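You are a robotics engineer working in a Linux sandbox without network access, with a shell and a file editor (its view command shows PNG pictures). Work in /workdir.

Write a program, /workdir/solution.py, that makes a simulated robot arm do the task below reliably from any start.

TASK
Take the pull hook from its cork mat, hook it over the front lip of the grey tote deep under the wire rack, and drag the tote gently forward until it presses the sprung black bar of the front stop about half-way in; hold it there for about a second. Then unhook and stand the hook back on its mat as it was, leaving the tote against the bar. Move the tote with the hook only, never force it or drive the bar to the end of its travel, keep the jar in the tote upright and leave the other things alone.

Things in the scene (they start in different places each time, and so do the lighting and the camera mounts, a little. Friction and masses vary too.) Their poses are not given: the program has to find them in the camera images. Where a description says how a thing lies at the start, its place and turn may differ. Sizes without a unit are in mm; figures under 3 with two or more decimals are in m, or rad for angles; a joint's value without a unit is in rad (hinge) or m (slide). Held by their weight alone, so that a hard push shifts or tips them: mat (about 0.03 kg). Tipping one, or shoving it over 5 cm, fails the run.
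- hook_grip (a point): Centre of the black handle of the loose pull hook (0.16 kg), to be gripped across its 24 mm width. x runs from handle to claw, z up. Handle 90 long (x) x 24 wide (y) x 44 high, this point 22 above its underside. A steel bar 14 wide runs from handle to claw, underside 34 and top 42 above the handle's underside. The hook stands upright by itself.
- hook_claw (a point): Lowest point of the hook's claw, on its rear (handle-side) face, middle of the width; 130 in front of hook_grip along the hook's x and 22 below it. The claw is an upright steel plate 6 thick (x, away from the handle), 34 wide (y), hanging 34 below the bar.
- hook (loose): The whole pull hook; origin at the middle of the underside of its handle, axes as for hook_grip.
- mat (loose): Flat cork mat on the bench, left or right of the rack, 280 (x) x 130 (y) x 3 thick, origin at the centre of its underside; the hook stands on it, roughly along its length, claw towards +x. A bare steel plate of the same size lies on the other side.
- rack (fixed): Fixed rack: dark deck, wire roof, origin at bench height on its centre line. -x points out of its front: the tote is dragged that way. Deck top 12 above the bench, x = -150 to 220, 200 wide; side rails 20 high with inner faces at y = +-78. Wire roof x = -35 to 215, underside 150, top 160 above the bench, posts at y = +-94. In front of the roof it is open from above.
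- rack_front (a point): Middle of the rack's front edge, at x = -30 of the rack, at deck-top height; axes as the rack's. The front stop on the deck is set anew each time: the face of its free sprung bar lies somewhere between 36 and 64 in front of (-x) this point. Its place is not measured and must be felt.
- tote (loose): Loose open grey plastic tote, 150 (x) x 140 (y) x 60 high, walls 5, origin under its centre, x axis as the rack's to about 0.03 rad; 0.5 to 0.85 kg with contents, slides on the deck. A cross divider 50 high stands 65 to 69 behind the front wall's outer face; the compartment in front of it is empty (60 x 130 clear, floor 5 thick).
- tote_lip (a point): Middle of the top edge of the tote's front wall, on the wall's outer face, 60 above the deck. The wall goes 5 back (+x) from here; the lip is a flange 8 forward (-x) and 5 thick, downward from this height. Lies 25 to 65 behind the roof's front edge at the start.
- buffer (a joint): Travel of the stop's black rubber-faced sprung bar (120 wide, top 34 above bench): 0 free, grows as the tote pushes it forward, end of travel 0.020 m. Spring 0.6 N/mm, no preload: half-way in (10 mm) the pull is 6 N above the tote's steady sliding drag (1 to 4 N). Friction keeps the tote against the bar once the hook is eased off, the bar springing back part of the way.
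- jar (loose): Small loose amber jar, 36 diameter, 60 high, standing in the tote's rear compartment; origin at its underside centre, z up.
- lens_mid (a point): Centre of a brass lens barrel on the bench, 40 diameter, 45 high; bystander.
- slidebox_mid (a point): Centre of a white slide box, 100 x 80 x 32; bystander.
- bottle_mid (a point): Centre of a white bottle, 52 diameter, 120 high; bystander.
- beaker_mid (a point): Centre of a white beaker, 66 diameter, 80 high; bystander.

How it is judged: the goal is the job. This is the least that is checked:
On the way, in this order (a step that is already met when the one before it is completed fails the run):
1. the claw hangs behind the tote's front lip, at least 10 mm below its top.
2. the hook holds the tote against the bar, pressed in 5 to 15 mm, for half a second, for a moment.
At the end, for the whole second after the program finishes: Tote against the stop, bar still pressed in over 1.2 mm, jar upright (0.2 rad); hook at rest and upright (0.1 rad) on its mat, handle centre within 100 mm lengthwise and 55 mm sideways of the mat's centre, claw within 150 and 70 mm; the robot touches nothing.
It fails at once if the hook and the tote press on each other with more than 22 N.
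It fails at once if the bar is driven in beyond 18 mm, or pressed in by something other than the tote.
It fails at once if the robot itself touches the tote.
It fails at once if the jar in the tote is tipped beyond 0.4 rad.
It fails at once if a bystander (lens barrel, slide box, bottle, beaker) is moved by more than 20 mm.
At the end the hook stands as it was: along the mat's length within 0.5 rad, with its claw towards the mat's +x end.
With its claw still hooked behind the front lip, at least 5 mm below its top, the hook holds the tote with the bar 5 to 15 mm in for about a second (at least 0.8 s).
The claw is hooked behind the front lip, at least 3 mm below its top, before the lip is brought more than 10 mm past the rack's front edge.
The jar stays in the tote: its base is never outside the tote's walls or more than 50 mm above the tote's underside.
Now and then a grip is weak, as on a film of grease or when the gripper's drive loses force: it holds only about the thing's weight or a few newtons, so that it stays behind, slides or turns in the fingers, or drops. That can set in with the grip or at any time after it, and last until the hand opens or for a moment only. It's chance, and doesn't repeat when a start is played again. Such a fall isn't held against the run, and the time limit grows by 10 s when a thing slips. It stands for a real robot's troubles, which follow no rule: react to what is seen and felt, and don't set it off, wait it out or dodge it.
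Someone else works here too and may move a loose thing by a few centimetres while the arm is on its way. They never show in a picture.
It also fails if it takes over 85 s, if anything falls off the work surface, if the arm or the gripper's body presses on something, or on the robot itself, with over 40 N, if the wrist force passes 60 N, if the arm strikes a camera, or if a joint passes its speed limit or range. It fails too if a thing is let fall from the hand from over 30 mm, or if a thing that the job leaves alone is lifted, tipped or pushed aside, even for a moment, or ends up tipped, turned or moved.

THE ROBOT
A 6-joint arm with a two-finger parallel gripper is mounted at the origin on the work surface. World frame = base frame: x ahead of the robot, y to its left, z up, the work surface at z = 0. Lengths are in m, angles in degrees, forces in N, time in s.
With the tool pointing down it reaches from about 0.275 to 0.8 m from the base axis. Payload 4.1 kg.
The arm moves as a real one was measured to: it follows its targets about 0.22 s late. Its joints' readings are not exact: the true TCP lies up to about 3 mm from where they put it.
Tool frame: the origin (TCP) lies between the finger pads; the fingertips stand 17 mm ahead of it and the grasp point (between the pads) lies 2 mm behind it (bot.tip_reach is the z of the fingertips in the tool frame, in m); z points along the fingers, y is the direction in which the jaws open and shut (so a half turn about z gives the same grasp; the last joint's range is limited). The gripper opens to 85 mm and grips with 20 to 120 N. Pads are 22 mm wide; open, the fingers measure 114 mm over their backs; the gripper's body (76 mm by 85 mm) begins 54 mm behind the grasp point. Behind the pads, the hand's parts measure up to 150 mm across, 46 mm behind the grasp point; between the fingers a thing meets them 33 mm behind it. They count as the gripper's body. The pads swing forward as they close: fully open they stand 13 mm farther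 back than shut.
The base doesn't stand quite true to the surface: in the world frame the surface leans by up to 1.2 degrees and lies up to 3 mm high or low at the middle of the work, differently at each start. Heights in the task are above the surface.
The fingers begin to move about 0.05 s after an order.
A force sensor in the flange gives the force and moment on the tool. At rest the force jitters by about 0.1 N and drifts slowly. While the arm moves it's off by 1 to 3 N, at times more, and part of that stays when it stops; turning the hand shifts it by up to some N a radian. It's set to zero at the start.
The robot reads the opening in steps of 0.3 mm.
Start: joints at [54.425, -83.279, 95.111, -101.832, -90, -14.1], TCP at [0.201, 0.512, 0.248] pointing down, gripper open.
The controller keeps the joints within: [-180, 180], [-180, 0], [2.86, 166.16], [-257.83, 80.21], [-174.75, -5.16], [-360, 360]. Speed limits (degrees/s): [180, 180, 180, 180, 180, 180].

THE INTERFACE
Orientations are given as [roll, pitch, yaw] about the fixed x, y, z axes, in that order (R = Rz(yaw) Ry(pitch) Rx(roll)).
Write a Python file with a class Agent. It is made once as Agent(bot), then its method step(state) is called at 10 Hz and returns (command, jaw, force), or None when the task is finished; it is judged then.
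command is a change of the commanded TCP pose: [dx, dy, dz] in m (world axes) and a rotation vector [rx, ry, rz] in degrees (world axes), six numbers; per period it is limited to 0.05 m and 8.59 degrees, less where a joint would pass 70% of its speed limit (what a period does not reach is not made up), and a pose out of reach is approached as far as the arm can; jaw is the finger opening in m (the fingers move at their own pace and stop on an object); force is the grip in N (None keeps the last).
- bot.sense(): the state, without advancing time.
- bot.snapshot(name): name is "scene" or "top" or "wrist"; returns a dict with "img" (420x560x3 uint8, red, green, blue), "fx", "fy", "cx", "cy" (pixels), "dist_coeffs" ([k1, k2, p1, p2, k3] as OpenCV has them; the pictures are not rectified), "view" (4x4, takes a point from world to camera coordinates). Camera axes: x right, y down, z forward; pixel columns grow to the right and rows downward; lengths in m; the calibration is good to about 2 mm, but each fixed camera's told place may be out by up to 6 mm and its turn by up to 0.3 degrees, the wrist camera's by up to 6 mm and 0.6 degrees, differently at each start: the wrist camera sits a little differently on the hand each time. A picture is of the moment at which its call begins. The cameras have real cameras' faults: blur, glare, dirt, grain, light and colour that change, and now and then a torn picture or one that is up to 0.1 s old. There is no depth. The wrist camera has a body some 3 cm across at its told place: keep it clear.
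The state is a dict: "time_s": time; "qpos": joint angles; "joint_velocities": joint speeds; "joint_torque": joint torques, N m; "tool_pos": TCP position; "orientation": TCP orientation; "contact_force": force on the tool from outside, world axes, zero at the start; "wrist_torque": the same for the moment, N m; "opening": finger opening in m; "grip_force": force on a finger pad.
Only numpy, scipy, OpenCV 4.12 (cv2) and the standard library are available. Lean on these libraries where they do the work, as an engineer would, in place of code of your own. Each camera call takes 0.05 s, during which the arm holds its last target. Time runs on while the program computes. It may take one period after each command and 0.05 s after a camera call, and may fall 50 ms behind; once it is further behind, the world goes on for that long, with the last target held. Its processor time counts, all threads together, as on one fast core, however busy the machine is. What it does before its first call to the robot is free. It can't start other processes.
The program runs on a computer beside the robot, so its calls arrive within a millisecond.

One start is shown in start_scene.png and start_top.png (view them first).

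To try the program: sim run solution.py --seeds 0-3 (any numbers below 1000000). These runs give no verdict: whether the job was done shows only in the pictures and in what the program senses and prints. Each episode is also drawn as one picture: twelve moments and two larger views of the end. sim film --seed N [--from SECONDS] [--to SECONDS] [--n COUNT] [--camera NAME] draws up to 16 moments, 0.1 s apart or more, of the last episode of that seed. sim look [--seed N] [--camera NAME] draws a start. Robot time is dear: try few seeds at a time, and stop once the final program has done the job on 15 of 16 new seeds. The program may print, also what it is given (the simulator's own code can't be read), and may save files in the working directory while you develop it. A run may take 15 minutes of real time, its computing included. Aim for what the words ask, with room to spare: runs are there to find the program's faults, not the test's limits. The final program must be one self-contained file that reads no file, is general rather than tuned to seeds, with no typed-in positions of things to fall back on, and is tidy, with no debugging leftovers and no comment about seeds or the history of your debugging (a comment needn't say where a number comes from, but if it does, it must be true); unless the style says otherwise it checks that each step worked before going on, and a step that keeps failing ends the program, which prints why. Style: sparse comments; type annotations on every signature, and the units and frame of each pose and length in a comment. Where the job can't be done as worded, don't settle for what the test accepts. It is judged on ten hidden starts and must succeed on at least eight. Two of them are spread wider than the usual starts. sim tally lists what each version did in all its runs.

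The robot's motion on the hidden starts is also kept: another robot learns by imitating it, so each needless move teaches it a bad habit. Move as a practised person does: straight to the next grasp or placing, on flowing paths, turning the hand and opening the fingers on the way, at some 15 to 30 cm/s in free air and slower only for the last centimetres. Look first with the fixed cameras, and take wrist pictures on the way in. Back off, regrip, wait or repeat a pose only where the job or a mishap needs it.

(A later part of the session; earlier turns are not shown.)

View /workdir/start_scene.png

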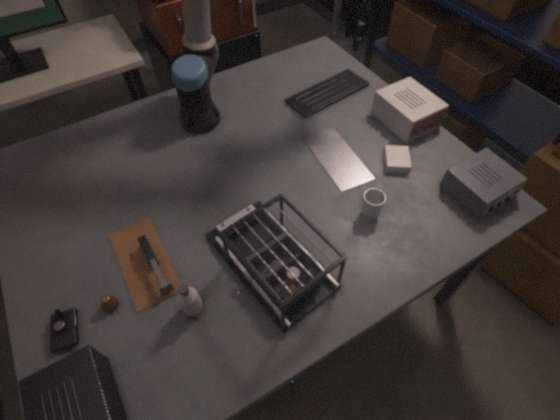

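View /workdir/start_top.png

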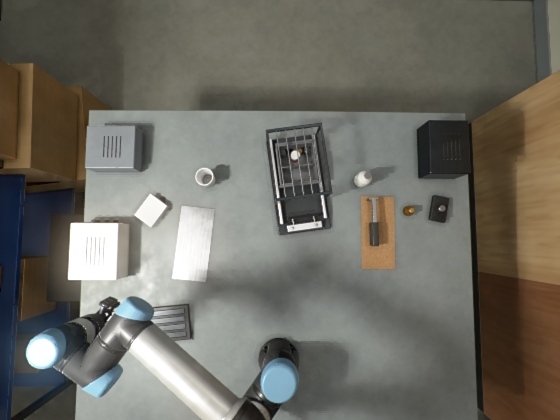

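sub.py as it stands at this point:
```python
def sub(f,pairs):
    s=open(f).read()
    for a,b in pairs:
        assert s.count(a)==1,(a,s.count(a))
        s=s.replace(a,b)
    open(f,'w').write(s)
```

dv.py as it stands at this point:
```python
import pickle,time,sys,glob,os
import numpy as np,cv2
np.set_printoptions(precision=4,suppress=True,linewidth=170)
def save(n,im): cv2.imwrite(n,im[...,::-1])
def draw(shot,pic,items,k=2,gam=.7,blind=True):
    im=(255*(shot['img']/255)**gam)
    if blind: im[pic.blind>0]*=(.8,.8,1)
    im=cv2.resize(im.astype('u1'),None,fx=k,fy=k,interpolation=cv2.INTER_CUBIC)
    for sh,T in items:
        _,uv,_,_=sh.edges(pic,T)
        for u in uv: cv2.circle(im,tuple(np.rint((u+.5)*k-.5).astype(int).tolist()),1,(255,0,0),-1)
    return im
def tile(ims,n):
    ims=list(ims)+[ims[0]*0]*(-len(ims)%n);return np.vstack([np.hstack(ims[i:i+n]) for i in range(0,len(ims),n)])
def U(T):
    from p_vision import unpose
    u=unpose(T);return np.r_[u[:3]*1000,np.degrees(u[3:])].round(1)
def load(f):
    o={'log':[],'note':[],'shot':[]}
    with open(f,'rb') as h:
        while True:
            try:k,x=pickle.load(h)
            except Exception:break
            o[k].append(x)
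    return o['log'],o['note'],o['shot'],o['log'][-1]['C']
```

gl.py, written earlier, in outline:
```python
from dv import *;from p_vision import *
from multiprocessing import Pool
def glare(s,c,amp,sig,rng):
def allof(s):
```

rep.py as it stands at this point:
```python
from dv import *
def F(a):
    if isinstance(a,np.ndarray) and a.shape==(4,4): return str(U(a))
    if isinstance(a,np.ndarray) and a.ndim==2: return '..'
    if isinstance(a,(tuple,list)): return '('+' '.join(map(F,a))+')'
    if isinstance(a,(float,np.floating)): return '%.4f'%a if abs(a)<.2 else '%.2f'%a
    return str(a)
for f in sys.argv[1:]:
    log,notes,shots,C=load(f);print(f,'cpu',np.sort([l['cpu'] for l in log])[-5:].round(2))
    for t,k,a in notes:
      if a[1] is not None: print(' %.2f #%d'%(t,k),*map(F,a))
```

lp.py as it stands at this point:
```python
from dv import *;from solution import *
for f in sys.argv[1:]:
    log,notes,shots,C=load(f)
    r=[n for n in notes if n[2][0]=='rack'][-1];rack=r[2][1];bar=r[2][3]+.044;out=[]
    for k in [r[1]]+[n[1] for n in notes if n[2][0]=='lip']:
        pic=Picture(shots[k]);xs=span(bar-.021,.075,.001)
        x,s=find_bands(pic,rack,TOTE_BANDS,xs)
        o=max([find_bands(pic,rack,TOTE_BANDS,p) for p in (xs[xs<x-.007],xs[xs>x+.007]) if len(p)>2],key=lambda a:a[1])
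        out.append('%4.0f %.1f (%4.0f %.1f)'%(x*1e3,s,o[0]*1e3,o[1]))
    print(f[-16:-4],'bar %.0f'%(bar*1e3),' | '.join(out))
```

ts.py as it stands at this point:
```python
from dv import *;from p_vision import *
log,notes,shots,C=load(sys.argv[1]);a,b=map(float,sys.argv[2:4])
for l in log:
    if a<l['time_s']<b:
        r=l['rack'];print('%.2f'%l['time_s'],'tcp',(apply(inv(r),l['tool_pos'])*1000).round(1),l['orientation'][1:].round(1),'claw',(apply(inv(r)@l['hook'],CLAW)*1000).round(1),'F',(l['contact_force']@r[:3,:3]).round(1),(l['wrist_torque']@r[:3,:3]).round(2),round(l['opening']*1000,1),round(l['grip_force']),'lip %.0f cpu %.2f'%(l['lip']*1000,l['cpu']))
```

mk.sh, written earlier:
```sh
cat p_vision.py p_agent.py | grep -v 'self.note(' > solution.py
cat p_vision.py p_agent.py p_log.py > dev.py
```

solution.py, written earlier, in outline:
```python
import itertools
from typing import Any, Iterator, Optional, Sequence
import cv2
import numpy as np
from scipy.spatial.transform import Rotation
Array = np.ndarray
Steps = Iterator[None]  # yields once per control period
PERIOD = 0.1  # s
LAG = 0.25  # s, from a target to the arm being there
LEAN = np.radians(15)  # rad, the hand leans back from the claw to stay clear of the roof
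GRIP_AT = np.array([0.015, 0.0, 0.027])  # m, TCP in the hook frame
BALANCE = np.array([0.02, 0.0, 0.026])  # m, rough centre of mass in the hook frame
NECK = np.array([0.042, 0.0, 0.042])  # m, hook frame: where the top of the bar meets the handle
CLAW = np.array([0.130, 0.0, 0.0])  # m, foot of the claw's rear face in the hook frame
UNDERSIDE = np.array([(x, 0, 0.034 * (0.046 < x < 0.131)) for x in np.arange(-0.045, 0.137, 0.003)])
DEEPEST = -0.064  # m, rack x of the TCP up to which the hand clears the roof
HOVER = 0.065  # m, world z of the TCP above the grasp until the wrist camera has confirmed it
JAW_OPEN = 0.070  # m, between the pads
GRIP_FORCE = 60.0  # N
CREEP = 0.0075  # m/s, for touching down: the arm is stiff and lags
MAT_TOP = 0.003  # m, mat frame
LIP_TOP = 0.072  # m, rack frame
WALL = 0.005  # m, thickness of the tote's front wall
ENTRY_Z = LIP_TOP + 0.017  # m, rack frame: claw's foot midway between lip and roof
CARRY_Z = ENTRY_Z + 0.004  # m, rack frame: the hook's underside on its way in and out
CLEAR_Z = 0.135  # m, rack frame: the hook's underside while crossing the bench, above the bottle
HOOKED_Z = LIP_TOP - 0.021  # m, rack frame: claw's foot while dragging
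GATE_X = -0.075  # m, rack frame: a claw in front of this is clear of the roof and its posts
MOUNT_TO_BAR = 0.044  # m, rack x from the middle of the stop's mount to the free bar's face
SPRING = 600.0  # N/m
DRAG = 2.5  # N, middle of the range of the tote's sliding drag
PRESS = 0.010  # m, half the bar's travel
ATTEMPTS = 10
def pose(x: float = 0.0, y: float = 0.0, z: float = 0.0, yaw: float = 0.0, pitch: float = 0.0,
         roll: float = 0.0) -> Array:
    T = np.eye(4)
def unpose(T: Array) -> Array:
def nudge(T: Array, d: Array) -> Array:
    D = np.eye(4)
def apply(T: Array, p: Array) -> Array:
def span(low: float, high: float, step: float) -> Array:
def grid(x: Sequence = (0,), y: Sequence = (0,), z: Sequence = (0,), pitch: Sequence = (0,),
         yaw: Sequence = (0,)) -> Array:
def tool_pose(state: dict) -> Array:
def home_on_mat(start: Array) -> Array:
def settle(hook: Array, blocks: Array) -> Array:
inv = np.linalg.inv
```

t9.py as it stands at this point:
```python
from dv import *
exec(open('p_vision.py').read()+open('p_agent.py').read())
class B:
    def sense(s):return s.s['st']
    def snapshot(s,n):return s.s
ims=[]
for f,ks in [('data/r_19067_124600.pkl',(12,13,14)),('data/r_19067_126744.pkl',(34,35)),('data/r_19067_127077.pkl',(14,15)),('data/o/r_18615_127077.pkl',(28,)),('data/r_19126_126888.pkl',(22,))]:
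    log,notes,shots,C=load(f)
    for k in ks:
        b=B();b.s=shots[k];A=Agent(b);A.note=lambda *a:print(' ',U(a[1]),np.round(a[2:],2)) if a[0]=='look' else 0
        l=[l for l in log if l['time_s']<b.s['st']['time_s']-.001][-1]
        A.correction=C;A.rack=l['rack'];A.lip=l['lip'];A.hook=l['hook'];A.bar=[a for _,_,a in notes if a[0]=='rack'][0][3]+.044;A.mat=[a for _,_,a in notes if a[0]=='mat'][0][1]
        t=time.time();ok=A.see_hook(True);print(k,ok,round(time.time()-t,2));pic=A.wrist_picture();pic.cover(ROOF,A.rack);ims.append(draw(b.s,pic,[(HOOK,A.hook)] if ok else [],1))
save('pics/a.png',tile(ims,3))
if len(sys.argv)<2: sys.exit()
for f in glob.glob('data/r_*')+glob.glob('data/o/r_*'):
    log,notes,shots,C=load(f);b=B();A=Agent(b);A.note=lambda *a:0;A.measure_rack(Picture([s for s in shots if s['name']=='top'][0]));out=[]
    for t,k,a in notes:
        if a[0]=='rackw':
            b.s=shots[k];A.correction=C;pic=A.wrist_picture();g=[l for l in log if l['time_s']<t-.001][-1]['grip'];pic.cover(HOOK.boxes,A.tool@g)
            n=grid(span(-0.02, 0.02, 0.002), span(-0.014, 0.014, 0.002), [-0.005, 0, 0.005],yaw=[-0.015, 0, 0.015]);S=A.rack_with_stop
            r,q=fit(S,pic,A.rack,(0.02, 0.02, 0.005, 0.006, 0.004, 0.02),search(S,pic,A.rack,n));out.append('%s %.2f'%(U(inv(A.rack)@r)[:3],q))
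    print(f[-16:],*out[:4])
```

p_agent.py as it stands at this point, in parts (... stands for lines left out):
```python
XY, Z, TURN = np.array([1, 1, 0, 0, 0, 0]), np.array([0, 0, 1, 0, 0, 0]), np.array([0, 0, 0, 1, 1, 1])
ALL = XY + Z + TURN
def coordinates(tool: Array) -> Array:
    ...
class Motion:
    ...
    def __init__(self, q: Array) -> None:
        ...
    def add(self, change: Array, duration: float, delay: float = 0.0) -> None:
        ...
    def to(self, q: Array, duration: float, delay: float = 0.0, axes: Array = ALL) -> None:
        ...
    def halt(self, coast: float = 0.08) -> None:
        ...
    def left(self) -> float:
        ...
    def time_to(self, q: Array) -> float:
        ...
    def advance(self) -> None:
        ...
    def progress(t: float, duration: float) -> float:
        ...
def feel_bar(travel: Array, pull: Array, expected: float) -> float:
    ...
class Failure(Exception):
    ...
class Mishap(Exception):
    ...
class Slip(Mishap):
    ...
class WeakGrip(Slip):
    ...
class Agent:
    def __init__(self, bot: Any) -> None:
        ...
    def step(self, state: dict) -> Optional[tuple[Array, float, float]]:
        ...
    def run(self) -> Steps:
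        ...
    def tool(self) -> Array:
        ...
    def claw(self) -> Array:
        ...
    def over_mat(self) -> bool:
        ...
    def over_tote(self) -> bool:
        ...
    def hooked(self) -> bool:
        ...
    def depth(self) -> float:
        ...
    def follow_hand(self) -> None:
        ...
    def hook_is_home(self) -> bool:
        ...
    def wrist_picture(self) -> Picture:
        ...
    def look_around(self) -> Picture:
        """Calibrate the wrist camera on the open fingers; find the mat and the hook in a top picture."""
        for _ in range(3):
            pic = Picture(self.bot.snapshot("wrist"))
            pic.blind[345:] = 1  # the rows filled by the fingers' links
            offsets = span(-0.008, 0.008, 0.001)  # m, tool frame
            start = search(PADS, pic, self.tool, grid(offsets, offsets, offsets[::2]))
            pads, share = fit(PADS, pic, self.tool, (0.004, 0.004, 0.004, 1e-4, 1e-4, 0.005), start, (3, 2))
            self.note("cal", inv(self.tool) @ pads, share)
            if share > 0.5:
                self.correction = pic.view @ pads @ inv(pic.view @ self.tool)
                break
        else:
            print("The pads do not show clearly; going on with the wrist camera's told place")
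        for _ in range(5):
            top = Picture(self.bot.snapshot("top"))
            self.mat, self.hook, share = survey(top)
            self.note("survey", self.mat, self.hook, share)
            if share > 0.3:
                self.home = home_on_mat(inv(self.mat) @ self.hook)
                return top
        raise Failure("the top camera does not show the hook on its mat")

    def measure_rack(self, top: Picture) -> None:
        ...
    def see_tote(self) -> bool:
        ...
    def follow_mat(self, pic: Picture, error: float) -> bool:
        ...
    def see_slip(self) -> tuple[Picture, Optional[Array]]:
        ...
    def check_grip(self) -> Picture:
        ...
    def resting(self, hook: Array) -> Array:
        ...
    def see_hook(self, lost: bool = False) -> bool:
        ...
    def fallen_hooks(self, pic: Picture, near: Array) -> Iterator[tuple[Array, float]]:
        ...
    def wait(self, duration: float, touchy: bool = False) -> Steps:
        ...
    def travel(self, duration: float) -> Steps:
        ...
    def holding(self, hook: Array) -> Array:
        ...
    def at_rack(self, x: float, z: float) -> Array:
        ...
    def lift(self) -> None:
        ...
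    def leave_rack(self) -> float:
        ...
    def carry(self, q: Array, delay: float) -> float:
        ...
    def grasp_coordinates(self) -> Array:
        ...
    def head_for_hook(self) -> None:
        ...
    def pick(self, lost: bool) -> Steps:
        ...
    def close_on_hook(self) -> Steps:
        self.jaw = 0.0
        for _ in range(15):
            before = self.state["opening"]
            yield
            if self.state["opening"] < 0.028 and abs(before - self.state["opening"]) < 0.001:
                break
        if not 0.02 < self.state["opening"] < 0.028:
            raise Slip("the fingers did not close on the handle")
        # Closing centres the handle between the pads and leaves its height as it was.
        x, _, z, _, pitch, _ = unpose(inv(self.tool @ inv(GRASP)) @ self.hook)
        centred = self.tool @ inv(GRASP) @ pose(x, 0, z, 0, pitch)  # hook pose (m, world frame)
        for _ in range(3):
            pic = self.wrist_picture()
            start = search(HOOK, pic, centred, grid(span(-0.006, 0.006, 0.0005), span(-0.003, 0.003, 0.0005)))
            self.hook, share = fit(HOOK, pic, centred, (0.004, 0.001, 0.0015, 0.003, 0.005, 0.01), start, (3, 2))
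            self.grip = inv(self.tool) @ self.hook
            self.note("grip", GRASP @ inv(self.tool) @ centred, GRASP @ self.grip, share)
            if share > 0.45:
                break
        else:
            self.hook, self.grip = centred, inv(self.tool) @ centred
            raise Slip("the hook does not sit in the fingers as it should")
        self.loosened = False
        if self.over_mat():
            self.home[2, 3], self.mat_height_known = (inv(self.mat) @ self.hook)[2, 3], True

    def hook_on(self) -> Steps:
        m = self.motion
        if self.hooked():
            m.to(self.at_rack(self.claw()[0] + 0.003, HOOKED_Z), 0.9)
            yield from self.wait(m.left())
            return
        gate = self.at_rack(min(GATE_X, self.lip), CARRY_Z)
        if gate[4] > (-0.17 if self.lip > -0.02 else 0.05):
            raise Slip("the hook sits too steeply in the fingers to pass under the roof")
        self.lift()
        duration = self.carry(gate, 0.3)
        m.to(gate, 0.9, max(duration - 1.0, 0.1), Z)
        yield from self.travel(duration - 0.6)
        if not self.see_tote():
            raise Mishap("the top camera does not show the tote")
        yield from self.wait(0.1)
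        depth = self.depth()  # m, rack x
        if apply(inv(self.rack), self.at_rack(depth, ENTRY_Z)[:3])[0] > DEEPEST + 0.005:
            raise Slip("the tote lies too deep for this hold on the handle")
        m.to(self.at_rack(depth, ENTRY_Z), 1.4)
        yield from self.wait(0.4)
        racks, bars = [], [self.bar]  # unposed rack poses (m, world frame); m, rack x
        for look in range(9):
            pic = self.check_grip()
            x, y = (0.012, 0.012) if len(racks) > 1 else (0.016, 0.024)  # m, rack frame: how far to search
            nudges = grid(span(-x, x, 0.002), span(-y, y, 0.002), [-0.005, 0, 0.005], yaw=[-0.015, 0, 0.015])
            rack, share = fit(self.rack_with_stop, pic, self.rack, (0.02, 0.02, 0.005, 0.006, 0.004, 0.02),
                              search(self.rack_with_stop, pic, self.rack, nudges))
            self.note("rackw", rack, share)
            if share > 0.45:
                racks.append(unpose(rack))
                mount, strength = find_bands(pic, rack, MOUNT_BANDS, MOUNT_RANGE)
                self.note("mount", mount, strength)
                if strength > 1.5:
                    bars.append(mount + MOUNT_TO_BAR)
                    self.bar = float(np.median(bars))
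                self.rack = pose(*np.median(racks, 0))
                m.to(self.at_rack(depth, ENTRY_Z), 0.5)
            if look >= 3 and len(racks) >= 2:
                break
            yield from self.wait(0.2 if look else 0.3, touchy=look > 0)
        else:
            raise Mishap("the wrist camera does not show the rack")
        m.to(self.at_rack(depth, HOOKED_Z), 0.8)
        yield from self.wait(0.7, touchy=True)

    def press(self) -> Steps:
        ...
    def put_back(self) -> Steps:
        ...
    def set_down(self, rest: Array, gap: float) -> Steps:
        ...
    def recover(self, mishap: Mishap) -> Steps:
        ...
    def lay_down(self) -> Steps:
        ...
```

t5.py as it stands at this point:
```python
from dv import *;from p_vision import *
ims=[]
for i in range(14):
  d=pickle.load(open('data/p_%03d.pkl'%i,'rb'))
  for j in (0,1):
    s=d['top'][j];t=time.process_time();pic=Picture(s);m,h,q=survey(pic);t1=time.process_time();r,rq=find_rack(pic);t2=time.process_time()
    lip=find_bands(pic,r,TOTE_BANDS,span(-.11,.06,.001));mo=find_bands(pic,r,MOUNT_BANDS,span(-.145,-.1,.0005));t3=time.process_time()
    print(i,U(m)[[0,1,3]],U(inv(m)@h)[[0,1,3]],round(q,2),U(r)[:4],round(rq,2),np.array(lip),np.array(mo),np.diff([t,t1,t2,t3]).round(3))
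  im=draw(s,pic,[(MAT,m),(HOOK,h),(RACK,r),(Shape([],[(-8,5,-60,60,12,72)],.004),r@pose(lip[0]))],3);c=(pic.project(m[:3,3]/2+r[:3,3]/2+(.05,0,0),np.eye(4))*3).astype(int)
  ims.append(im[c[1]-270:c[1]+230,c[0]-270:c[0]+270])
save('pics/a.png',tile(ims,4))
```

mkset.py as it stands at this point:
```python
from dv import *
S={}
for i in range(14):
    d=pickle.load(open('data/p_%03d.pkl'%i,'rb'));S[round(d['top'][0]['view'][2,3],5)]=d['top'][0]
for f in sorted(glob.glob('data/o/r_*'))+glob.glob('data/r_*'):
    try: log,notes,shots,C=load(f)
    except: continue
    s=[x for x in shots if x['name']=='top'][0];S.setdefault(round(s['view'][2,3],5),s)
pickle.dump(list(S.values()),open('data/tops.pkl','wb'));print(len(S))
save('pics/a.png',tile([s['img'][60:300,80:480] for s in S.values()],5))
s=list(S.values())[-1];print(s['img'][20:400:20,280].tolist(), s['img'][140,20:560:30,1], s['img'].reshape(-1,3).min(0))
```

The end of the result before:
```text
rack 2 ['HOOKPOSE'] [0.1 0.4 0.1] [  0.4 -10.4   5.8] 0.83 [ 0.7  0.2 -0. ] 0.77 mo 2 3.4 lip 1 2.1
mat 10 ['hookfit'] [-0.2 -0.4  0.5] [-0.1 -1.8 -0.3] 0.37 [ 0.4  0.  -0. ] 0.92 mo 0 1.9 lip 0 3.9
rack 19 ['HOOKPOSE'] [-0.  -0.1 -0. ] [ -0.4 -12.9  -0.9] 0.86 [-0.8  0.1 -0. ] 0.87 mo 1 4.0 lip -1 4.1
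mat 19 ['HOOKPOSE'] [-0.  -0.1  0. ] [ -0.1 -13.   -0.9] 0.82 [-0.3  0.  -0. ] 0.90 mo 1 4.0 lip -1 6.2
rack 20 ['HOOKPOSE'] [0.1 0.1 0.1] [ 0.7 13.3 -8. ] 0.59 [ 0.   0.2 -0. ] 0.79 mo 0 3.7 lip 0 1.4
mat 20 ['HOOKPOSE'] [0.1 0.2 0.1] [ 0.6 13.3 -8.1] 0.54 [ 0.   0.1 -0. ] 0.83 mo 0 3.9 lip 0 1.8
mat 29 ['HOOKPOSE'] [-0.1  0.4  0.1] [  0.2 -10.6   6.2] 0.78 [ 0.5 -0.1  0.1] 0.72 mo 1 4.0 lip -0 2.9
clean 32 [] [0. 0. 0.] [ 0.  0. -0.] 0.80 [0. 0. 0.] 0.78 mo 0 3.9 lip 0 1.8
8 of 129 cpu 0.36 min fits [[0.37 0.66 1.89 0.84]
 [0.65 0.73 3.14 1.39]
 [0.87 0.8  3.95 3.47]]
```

```bash
cd /workdir && export OPENBLAS_NUM_THREADS=1 && sed -i 's/            if share > 0.45:\n                self.home/X/' p_agent.py && python3 - <<'E'
from sub import sub
sub('p_agent.py',[("            if share > 0.45:\n                self.home","            if share > 0.3:\n                self.home")])
E
sh mk.sh; cat > gw.py <<'E'
from dv import *;from solution import *
from gl import glare
from multiprocessing import Pool
class B:
    def sense(s): return s.shot['st']
    def snapshot(s,n): return s.shot
def job(a):
    f,rep=a
    log,notes,shots,C=load(f);rng=np.random.default_rng(hash(f[-8:-4].encode()[0])+rep*77+int(f[-9:-4]))
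    if sum(n[2][0]=='grip' for n in notes)!=1: return None
    c=rng.uniform((100,0),(460,300));amp=rng.uniform(.12,.3)*(rep>0);sig=rng.uniform(60,130);G=lambda k:glare(shots[k],c,amp,sig,rng) if rep else shots[k]
    N=lambda name:[n for n in notes if n[2][0]==name];b=B();A=Agent(b);o={}
    pic=Picture(G(0));pic.blind[345:]=1;tool=tool_pose(shots[0]['st']);off=span(-.008,.008,.001)
    pads,sh=fit(PADS,pic,tool,(0.004,0.004,0.004,1e-4,1e-4,0.005),search(PADS,pic,tool,grid(off,off,off[::2])),(3,2))
    o['cal']=(sh,1e3*abs((inv(tool)@pads-N('cal')[0][2][1])[:3,3]).max())
    A.correction=C;A.mat,A.hook=N('survey')[-1][2][1:3];A.rack=N('rack')[-1][2][1];mo=N('rack')[-1][2][3];e=[]
    for t,k,x in N('look')[:3]:
        b.shot=G(k);ok=A.see_hook();e.append(1e3*abs((A.hook-N('look')[2][2][1])[:3,3]).max() if ok else 99)
    o['look']=(np.median(e),e[-1])
    t,k,x=N('grip')[0];b.shot=G(k);pic=A.wrist_picture();cen=A.tool@inv(GRASP)@x[1]
    h,sh=fit(HOOK,pic,cen,(0.004,0.001,0.0015,0.003,0.005,0.01),search(HOOK,pic,cen,grid(span(-.006,.006,.0005),span(-.003,.003,.0005))),(3,2))
    A.grip=inv(A.tool)@h;A.hook=h;o['grip']=(sh,1e3*abs((GRASP@A.grip-x[2])[:3,3]).max())
    fs=[];rk=[];rw={n[1] for n in N('rackw')};shape=Shape(RACK_FRAME,[*RAILS,(1e3*mo-12,1e3*mo+12,-65,65,12,34)],.007);top=A.rack
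    for t,k,x in N('held'):
        b.shot=G(k);pic,s=A.see_slip()
        if s is not None: fs.append((k,U(inv(A.grip)@s)[[0,2,4]].tolist()))
        if k in rw:
            nd=grid(span(-.016,.016,.002),span(-.024,.024,.002),[-.005,0,.005],yaw=[-.015,0,.015])
            r,sh=fit(shape,pic,top,(0.02,0.02,0.005,0.006,0.004,0.02),search(shape,pic,top,nd));rk.append((sh,1e3*abs((r-log[-1]['rack'])[:3,3]).max()))
    o['rack']=np.median(rk,0)
    t,k,x=N('look')[-1];b.shot=G(k);A.grip=None;A.hook=x[1];A.mat_height_known=True;o['end']=(A.see_hook(),1e3*abs((A.hook-x[1])[:3,3]).max())
    return f[-10:-4],rep,{k:np.round(v,2).tolist() for k,v in o.items()},len(fs),fs[:2]
if __name__=='__main__':
    F=sorted(glob.glob('data/o/r_1977*')+glob.glob('data/o/r_1978*')+glob.glob('data/o/r_2009*')+glob.glob('data/o/r_202*')+glob.glob('data/o/r_203*'))
    for r in Pool(4).map(job,[(f,r) for f in F for r in range(4)]):
        if r:
            o=r[2];bad=o['cal'][0]<.5 or o['cal'][1]>2 or o['look'][0]>4 or o['grip'][0]<.55 or o['grip'][1]>2.5 or o['rack'][0]<.5 or o['rack'][1]>5 or not o['end'][0] or o['end'][1]>5 or r[3]
            if bad: print(*r)
    print(len(F))
E
python3 gw.py
```

```text
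126667 2 {'cal': [0.72, 0.36], 'look': [1.5, 1.5], 'grip': [0.54, 0.59], 'rack': [0.69, 0.34], 'end': [1.0, 0.85]} 0 []
125145 0 {'cal': [0.75, 0.0], 'look': [4.61, 0.0], 'grip': [0.99, 0.0], 'rack': [0.72, 0.44], 'end': [1.0, 2.71]} 0 []
126270 2 {'cal': [0.74, 0.27], 'look': [99.0, 0.4], 'grip': [0.79, 0.35], 'rack': [0.65, 0.53], 'end': [1.0, 0.61]} 0 []
16
```

```bash
cd /workdir && export OPENBLAS_NUM_THREADS=1 && cat > wd.py <<'E'
from gl import *
def j2(i):
    s=S[i];rng=np.random.default_rng(i);b=allof(s);o=[]
    for _ in range(2):
        c=pose(.55);D=pose(*rng.uniform(-.08,.08,2))@c@pose(yaw=rng.choice([-1,1])*rng.uniform(.1,.25))@inv(c)
        a=allof(dict(s,view=s['view']@inv(D)));d=[U(inv(D@b[k])@a[k])[[0,1,3]] for k in (0,1,3)]
        if abs(np.array(d)[:,:2]).max()>14 or abs(np.array(d)[:,2]).max()>9 or a[4]<.6 or a[2]<.3: o.append((i,d,a[2],a[4],U(D@b[0]),U(D@b[3])))
    return o
if __name__=='__main__':
    R=sum(Pool(4).map(j2,range(len(S))),[]);print(len(R),'bad of',2*len(S));[print(r) for r in R]
E
python3 wd.py; awk 'length>120' solution.py; md5sum solution.py
```

```text
0 bad of 66
72013a33257c907cd3c7aa6c202ea916  solution.py
```

```bash
cd /workdir && sim run solution.py --seeds 1000,2000-2003
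```

```text
seed 1000: ran (21.66 s, 0.26 s of it while the program computed)
  peaks (forces smoothed over 0.04 s; joint_speed as a share of its limit): {'wrist_N': 10.57, 'joint_speed': 0.19}
  printed:
    13.1 s: held the tote 10 mm past the felt touch of the bar, pulling 7.5 N
    20.2 s: done; the hook stands 46 mm along and 2 mm across from the mat's centre, turned 0.11 rad
seed 2000: ran (21.57 s, 0.28 s of it while the program computed)
  peaks (forces smoothed over 0.04 s; joint_speed as a share of its limit): {'wrist_N': 8.29, 'joint_speed': 0.3}
  printed:
    12.6 s: held the tote 10 mm past the felt touch of the bar, pulling 7.8 N
    20.2 s: done; the hook stands 25 mm along and 21 mm across from the mat's centre, turned -0.13 rad
seed 2001: ran (23.9 s, 0.25 s of it while the program computed)
  peaks (forces smoothed over 0.04 s; joint_speed as a share of its limit): {'wrist_N': 10.0, 'joint_speed': 0.39}
  printed:
    14.9 s: held the tote 10 mm past the felt touch of the bar, pulling 7.5 N
    22.6 s: done; the hook stands 29 mm along and 17 mm across from the mat's centre, turned -0.05 rad
seed 2002: ran (84.83 s, 0.23 s of it while the program computed)
  peaks (forces smoothed over 0.04 s; joint_speed as a share of its limit): {'wrist_N': 8.69, 'joint_speed': 0.33}
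  printed:
    8.3 s: the hook slipped in the fingers
    20.0 s: the bar was not felt
    24.1 s: the hook slipped in the fingers
    35.8 s: the bar was not felt
    39.9 s: the hook slipped in the fingers
    51.7 s: the bar was not felt
    55.8 s: the hook slipped in the fingers
    67.5 s: the bar was not felt
    71.6 s: the hook slipped in the fingers
    83.5 s: the bar was not felt
    Stopped: too many mishaps; the last: the bar was not felt
seed 2003: ran (23.5 s, 0.2 s of it while the program computed)
  peaks (forces smoothed over 0.04 s; joint_speed as a share of its limit): {'wrist_N': 9.63, 'joint_speed': 0.32}
  printed:
    14.4 s: held the tote 10 mm past the felt touch of the bar, pulling 7.7 N
    22.1 s: done; the hook stands 61 mm along and 12 mm across from the mat's centre, turned 0.12 rad
seed 1000 drawn, picture: /workdir/pics/film_67_1000.png
seed 2000 drawn, picture: /workdir/pics/film_67_2000.png
seed 2001 drawn, picture: /workdir/pics/film_67_2001.png
seed 2002 drawn, picture: /workdir/pics/film_67_2002.png
seed 2003 drawn, picture: /workdir/pics/film_67_2003.png
5 run
```

View /workdir/pics/film_67_2002.png

```bash
cd /workdir && export OPENBLAS_NUM_THREADS=1 && sim film --seed 2002 --from 5 --to 25 --n 16 --camera wrist; mv data/r_* data/o/; (cat dev.py; echo "ATTEMPTS=2") > hack.py; sim run hack.py --seeds 2002;  python3 rep.py data/r_* | cut -c1-150
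```

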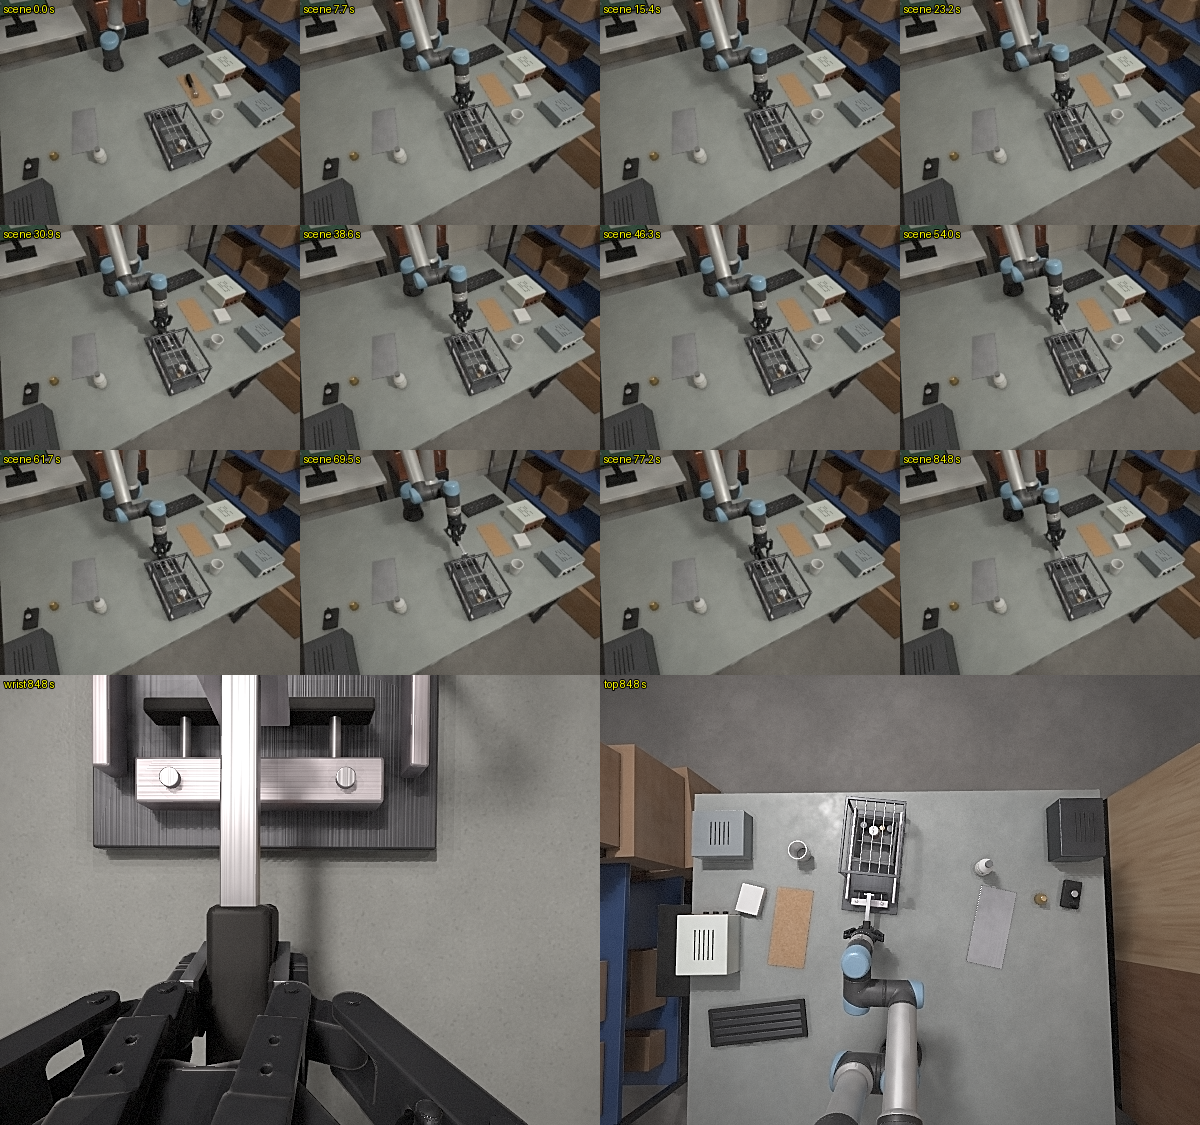

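```text
picture: /workdir/pics/part_1_2002.png
seed 2002: ran (21.4 s, 0.2 s of it while the program computed)
  peaks (forces smoothed over 0.04 s; joint_speed as a share of its limit): {'wrist_N': 8.53, 'joint_speed': 0.33}
  printed:
    /workdir/data/r_20891_126288.pkl
    8.3 s: the hook slipped in the fingers
    20.1 s: the bar was not felt
    Stopped: too many mishaps; the last: the bar was not felt
    END pressed-in mm 24.1 hook on mat [  16. -276.    1.]
seed 2002 drawn, picture: /workdir/pics/film_68_2002.png
1 run
data/r_20891_126288.pkl cpu [0.07 0.08 0.1  0.13 0.42]
 0.00 #0 cal [ 3.9 -2.4  0.6  0.1 -0.  -0. ] 0.67
 0.00 #1 survey [453.1 396.    0.   -7.1   0.    0. ] [395.8 395.7   3.  -16.7   0.   -0. ] 0.96
 0.00 #1 rack [653.8  96.4   2.2  -6.1   0.1   0.1] 0.81 -0.1165 4.00
 1.80 #2 mat [449.8 389.9   1.7  -7.4   0.2  -0. ] 1.00
 1.80 #2 look [392.3 388.5   5.5 -16.2   0.2  -0.1] 0.44
 2.15 #3 mat [450.6 390.5   2.3  -7.4   0.5  -0.1] 1.00
 2.15 #3 look [392.9 389.1   6.6 -16.3   0.5  -0.1] 0.42
 2.50 #4 mat [451.2 390.7   2.3  -7.4   0.7  -0. ] 1.00
 2.50 #4 look [393.3 389.7   6.4 -16.6   0.7  -0.1] 0.44
 2.75 #5 mat [502.1 384.    1.9  -7.4   0.8  -0. ] 0.51
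 2.75 #5 look [393.7 389.7   6.1 -16.6   0.6  -0.1] 0.43
 4.00 #6 grip [-0.1  0.  -0.4  0.   0.  -0. ] [ 1.   0.   0.3  0.1 -0.   0. ] 0.92
 5.55 #9 lip -0.0075 1.21
 6.10 #10 rackw [652.2  90.9   1.2  -6.6   0.1   0.2] 0.73
 6.10 #10 mount -0.1170 3.81
 6.45 #11 rackw [652.8  91.3   0.8  -6.3   0.1   0.5] 0.64
 6.45 #11 mount -0.1170 3.81
 6.70 #12 rackw [652.5  91.6   0.7  -6.2   0.    0.7] 0.65
 6.70 #12 mount -0.1165 3.78
 6.95 #13 rackw [652.7  91.6   0.7  -6.3   0.1   0.8] 0.61
 6.95 #13 mount -0.1170 3.47
 8.25 #15 held [ 2.4  0.1  1.4  0.  -5.5 -0. ]
 8.30 #16 held [ 2.8  0.1  0.7  0.  -6.  -0. ]
 12.60 #18 look [520.4 107.   36.6  -7.2  -1.6   0.6] 0.43
 12.65 #19 look [519.6 107.1  35.4  -7.   -1.6   0.6] 0.42
 12.90 #20 look [520.3 107.2  35.3  -7.2  -1.6   0.6] 0.36
 14.15 #21 grip [-0.2 -0.  -0.4 -0.   0.   0. ] [ 1.4 -0.2 -1.2 -0.3  0.1  0. ] 0.83
 20.05 #35 felt .. 0.0680 0.0820 1.48
```

```bash
cd /workdir && export OPENBLAS_NUM_THREADS=1 && python3 lp.py data/r_*; python3 ts.py data/r_* 6.9 8.6 | cut -c1-150; python3 - <<'E'
from dv import *;from solution import *
log,notes,shots,C=load(glob.glob('data/r_*')[0]);rack=[n for n in notes if n[2][0]=='rack'][-1][2][1];ims=[]
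for k,c in ((1,np.eye(4)),(9,np.eye(4))):
    s=shots[k];pic=Picture(s,c);X,Y=np.meshgrid(np.arange(.26,-.16,-.0006),np.arange(.12,-.12,-.0006),indexing='ij')
    im=cv2.remap(s['img'],pic.project(np.stack([X,Y,X*0+.072],-1),rack).astype('f4'),None,cv2.INTER_CUBIC);im=(255*(im/255)**.6).astype('u1')
    for x in np.arange(-.1,.25,.05): im[int((.26-x)/.0006),:30]=(255,0,0);cv2.putText(im,'%d'%round(x*1e3),(0,int((.26-x)/.0006)-3),0,.5,(255,0,0))
    ims.append(im)
w=[cv2.resize((255*(shots[k]['img']/255)**.6).astype('u1'),(467,350)) for k in (10,11,13,14)]
save('pics/a.png',np.hstack([i[:700] for i in ims]+[tile(w,2)]))
E
```

View /workdir/pics/a.png

```text
20891_126288 bar -72   -7 1.2 (  29 0.8) |   -7 1.2 (  29 0.8)
6.95 tcp [-119.9    0.6  117. ] [-14.8  -6.7] claw [-3.9  0.1 90.2] F [ 2.3 -0.1 -1.4] [0.   0.52 0.01] 23.2 59 lip -7 cpu 0.04
7.10 tcp [-109.5    0.3  116.3] [-14.8  -6.6] claw [ 6.5 -0.  89.5] F [ 0.5  0.6 -1.3] [0.01 0.5  0.01] 23.2 59 lip -7 cpu 0.00
7.20 tcp [-104.9    0.2  115.7] [-14.9  -6.6] claw [11. -0. 89.] F [ 0.8  1.6 -1.4] [-0.    0.48  0.02] 23.2 59 lip -7 cpu 0.00
7.30 tcp [-101.7    0.1  114.1] [-14.9  -6.6] claw [14.2 -0.  87.4] F [ 1.3  0.9 -1.3] [-0.02  0.48  0.02] 23.2 59 lip -7 cpu 0.00
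7.40 tcp [-99.9   0.  110.3] [-14.9  -6.6] claw [16.   0.  83.6] F [ 0.2  0.7 -1.3] [-0.02  0.48  0.01] 23.2 59 lip -7 cpu 0.00
7.50 tcp [-99.1  -0.  104. ] [-14.9  -6.6] claw [16.8 -0.  77.2] F [ 0.7  0.2 -1. ] [0.   0.51 0.01] 23.2 59 lip -7 cpu 0.00
7.60 tcp [-98.5   0.   96.5] [-14.9  -6.6] claw [17.4  0.  69.9] F [-2.3 -0.   4.7] [0.02 0.2  0.07] 23.2 60 lip -7 cpu 0.00
7.70 tcp [-98.3   0.   89.4] [-14.9  -6.6] claw [17.7  0.1 62.8] F [-3.   0.5  3.7] [-0.04  0.36  0.04] 23.2 59 lip -7 cpu 0.00
7.80 tcp [-98.3  -0.   83.9] [-14.9  -6.6] claw [17.7  0.1 57.3] F [-2.5  0.7  3.6] [-0.04  0.16  0.01] 23.2 59 lip -7 cpu 0.00
7.90 tcp [-98.8  -0.   80.8] [-15.   -6.6] claw [17.2  0.1 54.2] F [3.4 0.1 2.1] [ 0.03 -1.    0.08] 23.2 59 lip -7 cpu 0.02
8.05 tcp [-101.    -0.1   79. ] [-15.   -6.6] claw [15.  -0.  52.5] F [2.9 0.8 4.1] [-0.07 -0.84  0.04] 23.2 59 lip -7 cpu 0.00
8.15 tcp [-103.8   -0.1   78.5] [-15.   -6.6] claw [12.2 -0.  52. ] F [ 2.3 -0.1  2.3] [-0.05 -0.55  0.03] 23.2 59 lip -7 cpu 0.00
8.25 tcp [-108.5   -0.1   77.8] [-14.9  -6.6] claw [ 6.9  0.2 65.1] F [ 0.9  0.2 -2.3] [-0.02  0.52  0.02] 23.2 59 lip -7 cpu 0.04
8.45 tcp [-116.9   -0.1   77.6] [-14.8  -6.6] claw [ 1.1  0.2 65.1] F [ 0.5  0.3 -1.2] [-0.02  0.54  0.02] 23.2 59 lip -7 cpu 0.00
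8.55 tcp [-119.4   -0.1   77.6] [-14.8  -6.6] claw [-1.4  0.2 65.1] F [ 0.5  0.  -1.8] [-0.01  0.53  0.01] 23.2 59 lip -7 cpu 0.00
```

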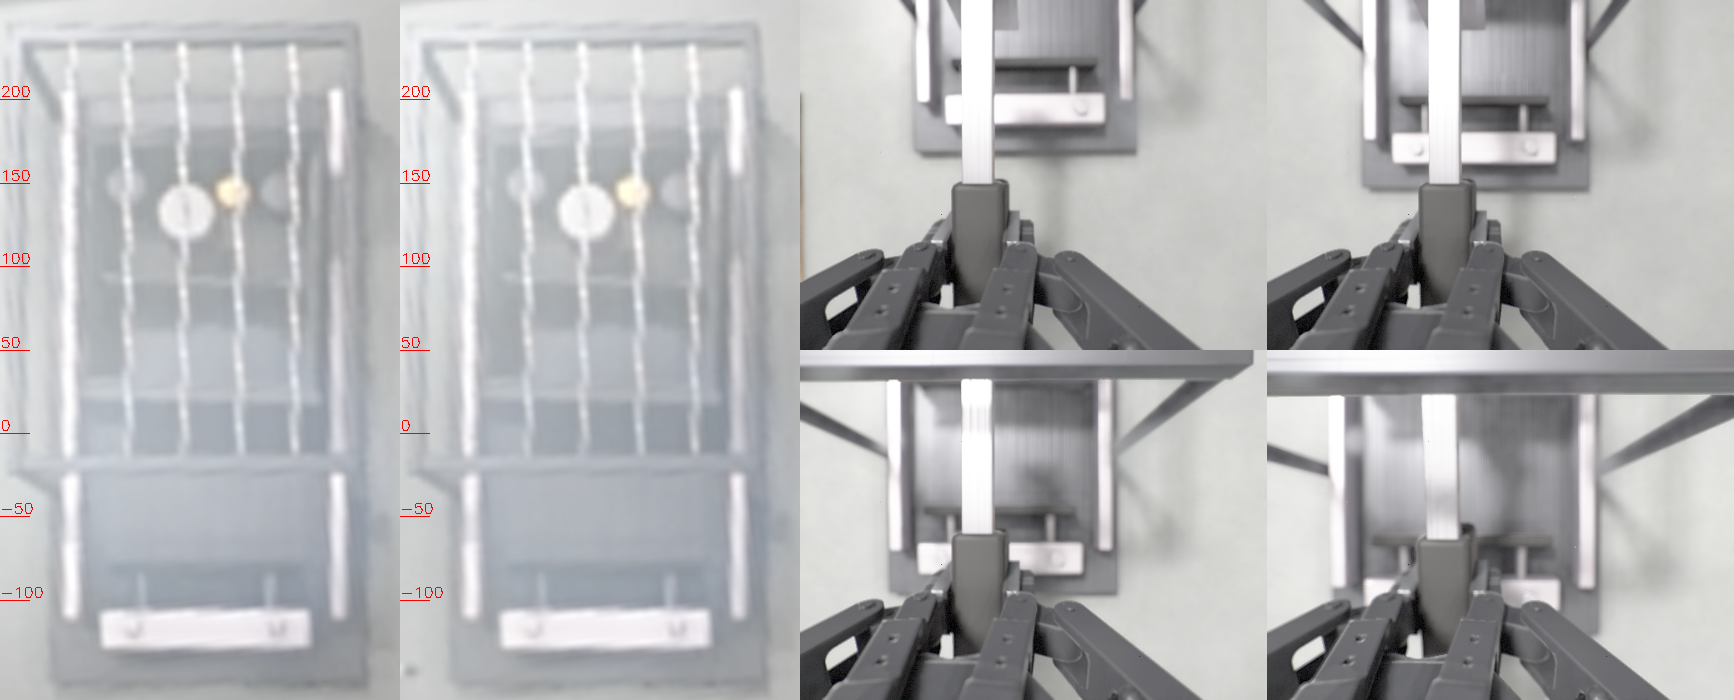

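```bash
cd /workdir && export OPENBLAS_NUM_THREADS=1 && cat > lq.py <<'E'
from dv import *;from solution import *
from gl import glare
from multiprocessing import Pool
if not os.path.exists('data/lips.pkl'):
    D=[]
    for s in pickle.load(open('data/tops.pkl','rb')):
        p=Picture(s);r,_=find_rack(p);bar=find_bands(p,r,MOUNT_BANDS,MOUNT_RANGE)[0]+.044;D.append((s,r,bar,find_bands(p,r,TOTE_BANDS,span(bar,.075,.001))[0]))
    for f in glob.glob('data/o/r_1977*')+glob.glob('data/o/r_1978*')+glob.glob('data/o/r_20[02-4]9*')+glob.glob('data/o/r_2025*'):
        log,notes,shots,C=load(f);r=[n for n in notes if n[2][0]=='rack'][-1][2];k=[n for n in notes if n[2][0]=='lip'][-1][1]
        D.append((shots[k],r[1],r[3]+.044,find_bands(Picture(shots[k]),r[1],TOTE_BANDS,span(r[3]+.024,r[3]+.06,.001))[0]))
    log,notes,shots,C=load('data/r_20891_126288.pkl');r=[n for n in notes if n[2][0]=='rack'][-1][2]
    D+=[(shots[k],r[1],r[3]+.044,.028) for k in (1,9)]
    pickle.dump(D,open('data/lips.pkl','wb'))
D=pickle.load(open('data/lips.pkl','rb'))
def curve(pic,rack,xs,mode):
    bands=TOTE_BANDS;ys=np.r_[span(-0.06, -0.016, 0.004), span(0.016, 0.06, 0.004)]
    eye,total=pic.eye(rack),np.zeros(len(xs))
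    for x0,x1,z in bands:
        half=abs(eye[2]-z)/pic.focal[1]
        for edge,sign in ((x0,1),(x1,-1)):
            tones,seen=[],True
            for x in (xs+edge-half,xs+edge+half):
                uv=pic.project(np.stack(np.broadcast_arrays(x[:,None],ys,z),-1),rack)
                seen=seen&pic.shows(uv)&~hidden(np.c_[x,0*x,0*x+z],eye,RACK.boxes[1:3])[:,None];tones.append(pic.sample(uv).mean(2))
            r=sign*(tones[1]-tones[0])*seen
            if mode=='mean': total+=np.clip(r,-2,2).mean(1)
            elif mode=='median': total+=np.clip(np.median(r,1),-2,2)
            elif mode=='sqrtmed': m=np.median(r,1);total+=np.arcsinh(m/.15)
            elif mode=='asinh': total+=np.arcsinh(r/.1).mean(1)
            elif mode=='asinh3': total+=np.arcsinh(r/.3).mean(1)
            elif mode=='tanh': total+=np.tanh(r/.25).mean(1)
    return cv2.GaussianBlur(total[:,None],(1,5),0)[:,0]
M=['mean','median','sqrtmed','asinh','asinh3','tanh']
def job(i):
    s,r,bar,lip=D[i];rng=np.random.default_rng(i);out=[]
    for rep in range(1 if i>=len(D)-2 else 4):
        t=s
        if rep: t=glare(dict(s,img=cv2.GaussianBlur(s['img'],(0,0),rng.uniform(.3,1.3))),Picture(s).project(np.zeros(3),r)+rng.normal(0,20,2),rng.uniform(.15,.45),rng.uniform(50,110),rng)
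        pic=Picture(t);xs=span(bar-.02,min(lip+.13,.075),.001);row=[]
        for m in M:
            c=curve(pic,r,xs,m);near=abs(xs-lip)<.008;row.append((c[near].max(),c[~near].max(),1e3*(xs[near][c[near].argmax()]-lip)))
        out.append(row)
    return out
if __name__=='__main__':
    R=np.array(sum(Pool(4).map(job,range(len(D))),[]));print(R.shape)
    for k,m in enumerate(M): q=R[:,k,1]/R[:,k,0];print(m,'wrong',(q>1).sum(),'ratio',np.percentile(q,[50,90,98,100]).round(2),'real',q[-2:].round(2),R[-1,k,0].round(2),'strength',np.percentile(R[:,k,0],[0,5,50]).round(1),'err',np.percentile(abs(R[:,k,2]),[50,95,100]).round(1))
E
python3 lq.py; cat > kn.py <<'E'
from dv import *
for f in sorted(glob.glob('data/o/r_1977*')+glob.glob('data/o/r_1978*')+glob.glob('data/o/r_20[02-4]*')+glob.glob('data/r_*')):
    log,notes,shots,C=load(f);T=[n[0] for n in notes if n[2][0]=='rackw']
    if len(T)<4: continue
    k=[i for i,l in enumerate(log) if T[1]<l['time_s']<T[3]+.8];F=np.array([l['contact_force'] for l in log]);M=np.array([l['wrist_torque'] for l in log])
    print(f[-10:-4],'%.1f %.1f %.2f'%(max(F[i,2]-F[i-3,2] for i in k),max(F[i,2]-np.median(F[i-5:i,2]) for i in k),max(np.linalg.norm(M[i]-M[i-3]) for i in k)),end=' | ')
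E
python3 kn.py
```

```text
(198, 6, 3)
mean wrong 4 ratio [0.34 0.62 1.   1.43] real [1.33 1.43] 0.8 strength [0.6 0.8 2. ] err [0. 1. 2.]
median wrong 5 ratio [0.35 0.63 1.08 1.69] real [1.59 1.69] 0.68 strength [0.6 0.8 2. ] err [0. 1. 2.]
sqrtmed wrong 4 ratio [0.41 0.75 0.95 1.74] real [1.41 1.74] 2.6 strength [2.6 3.9 7.6] err [0. 2. 4.]
asinh wrong 4 ratio [0.4  0.67 0.98 1.17] real [0.98 1.17] 3.67 strength [3.7 5.1 9. ] err [0. 2. 3.]
asinh3 wrong 4 ratio [0.37 0.61 0.99 1.22] real [1.07 1.22] 2.03 strength [2.  2.3 4.9] err [0. 1. 2.]
tanh wrong 5 ratio [0.44 0.75 1.01 1.22] real [0.87 1.08] 1.53 strength [1.5 2.1 3.7] err [1. 2. 5.]
126667 1.2 1.1 0.08 | 128660 1.2 0.9 0.08 | 124301 0.9 0.9 0.09 | 127863 1.7 1.7 0.08 | 127077 1.9 1.6 0.14 | 123187 1.4 1.0 0.08 | 125145 0.9 0.9 0.08 | 126270 1.2 0.9 0.12 | 126803 1.1 1.1 0.07 | 125348 1.6 0.8 0.08 | 124950 1.5 1.0 0.09 | 126326 1.3 1.2 0.07 | 126753 1.3 1.0 0.08 | 126953 0.9 0.8 0.07 | 127052 1.1 1.1 0.10 | 127759 0.9 0.8 0.12 | 125331 1.0 0.5 0.12 | 124433 1.3 0.9 0.09 | 128290 1.3 1.1 0.08 | 126288 5.9 6.0 0.28 |
```

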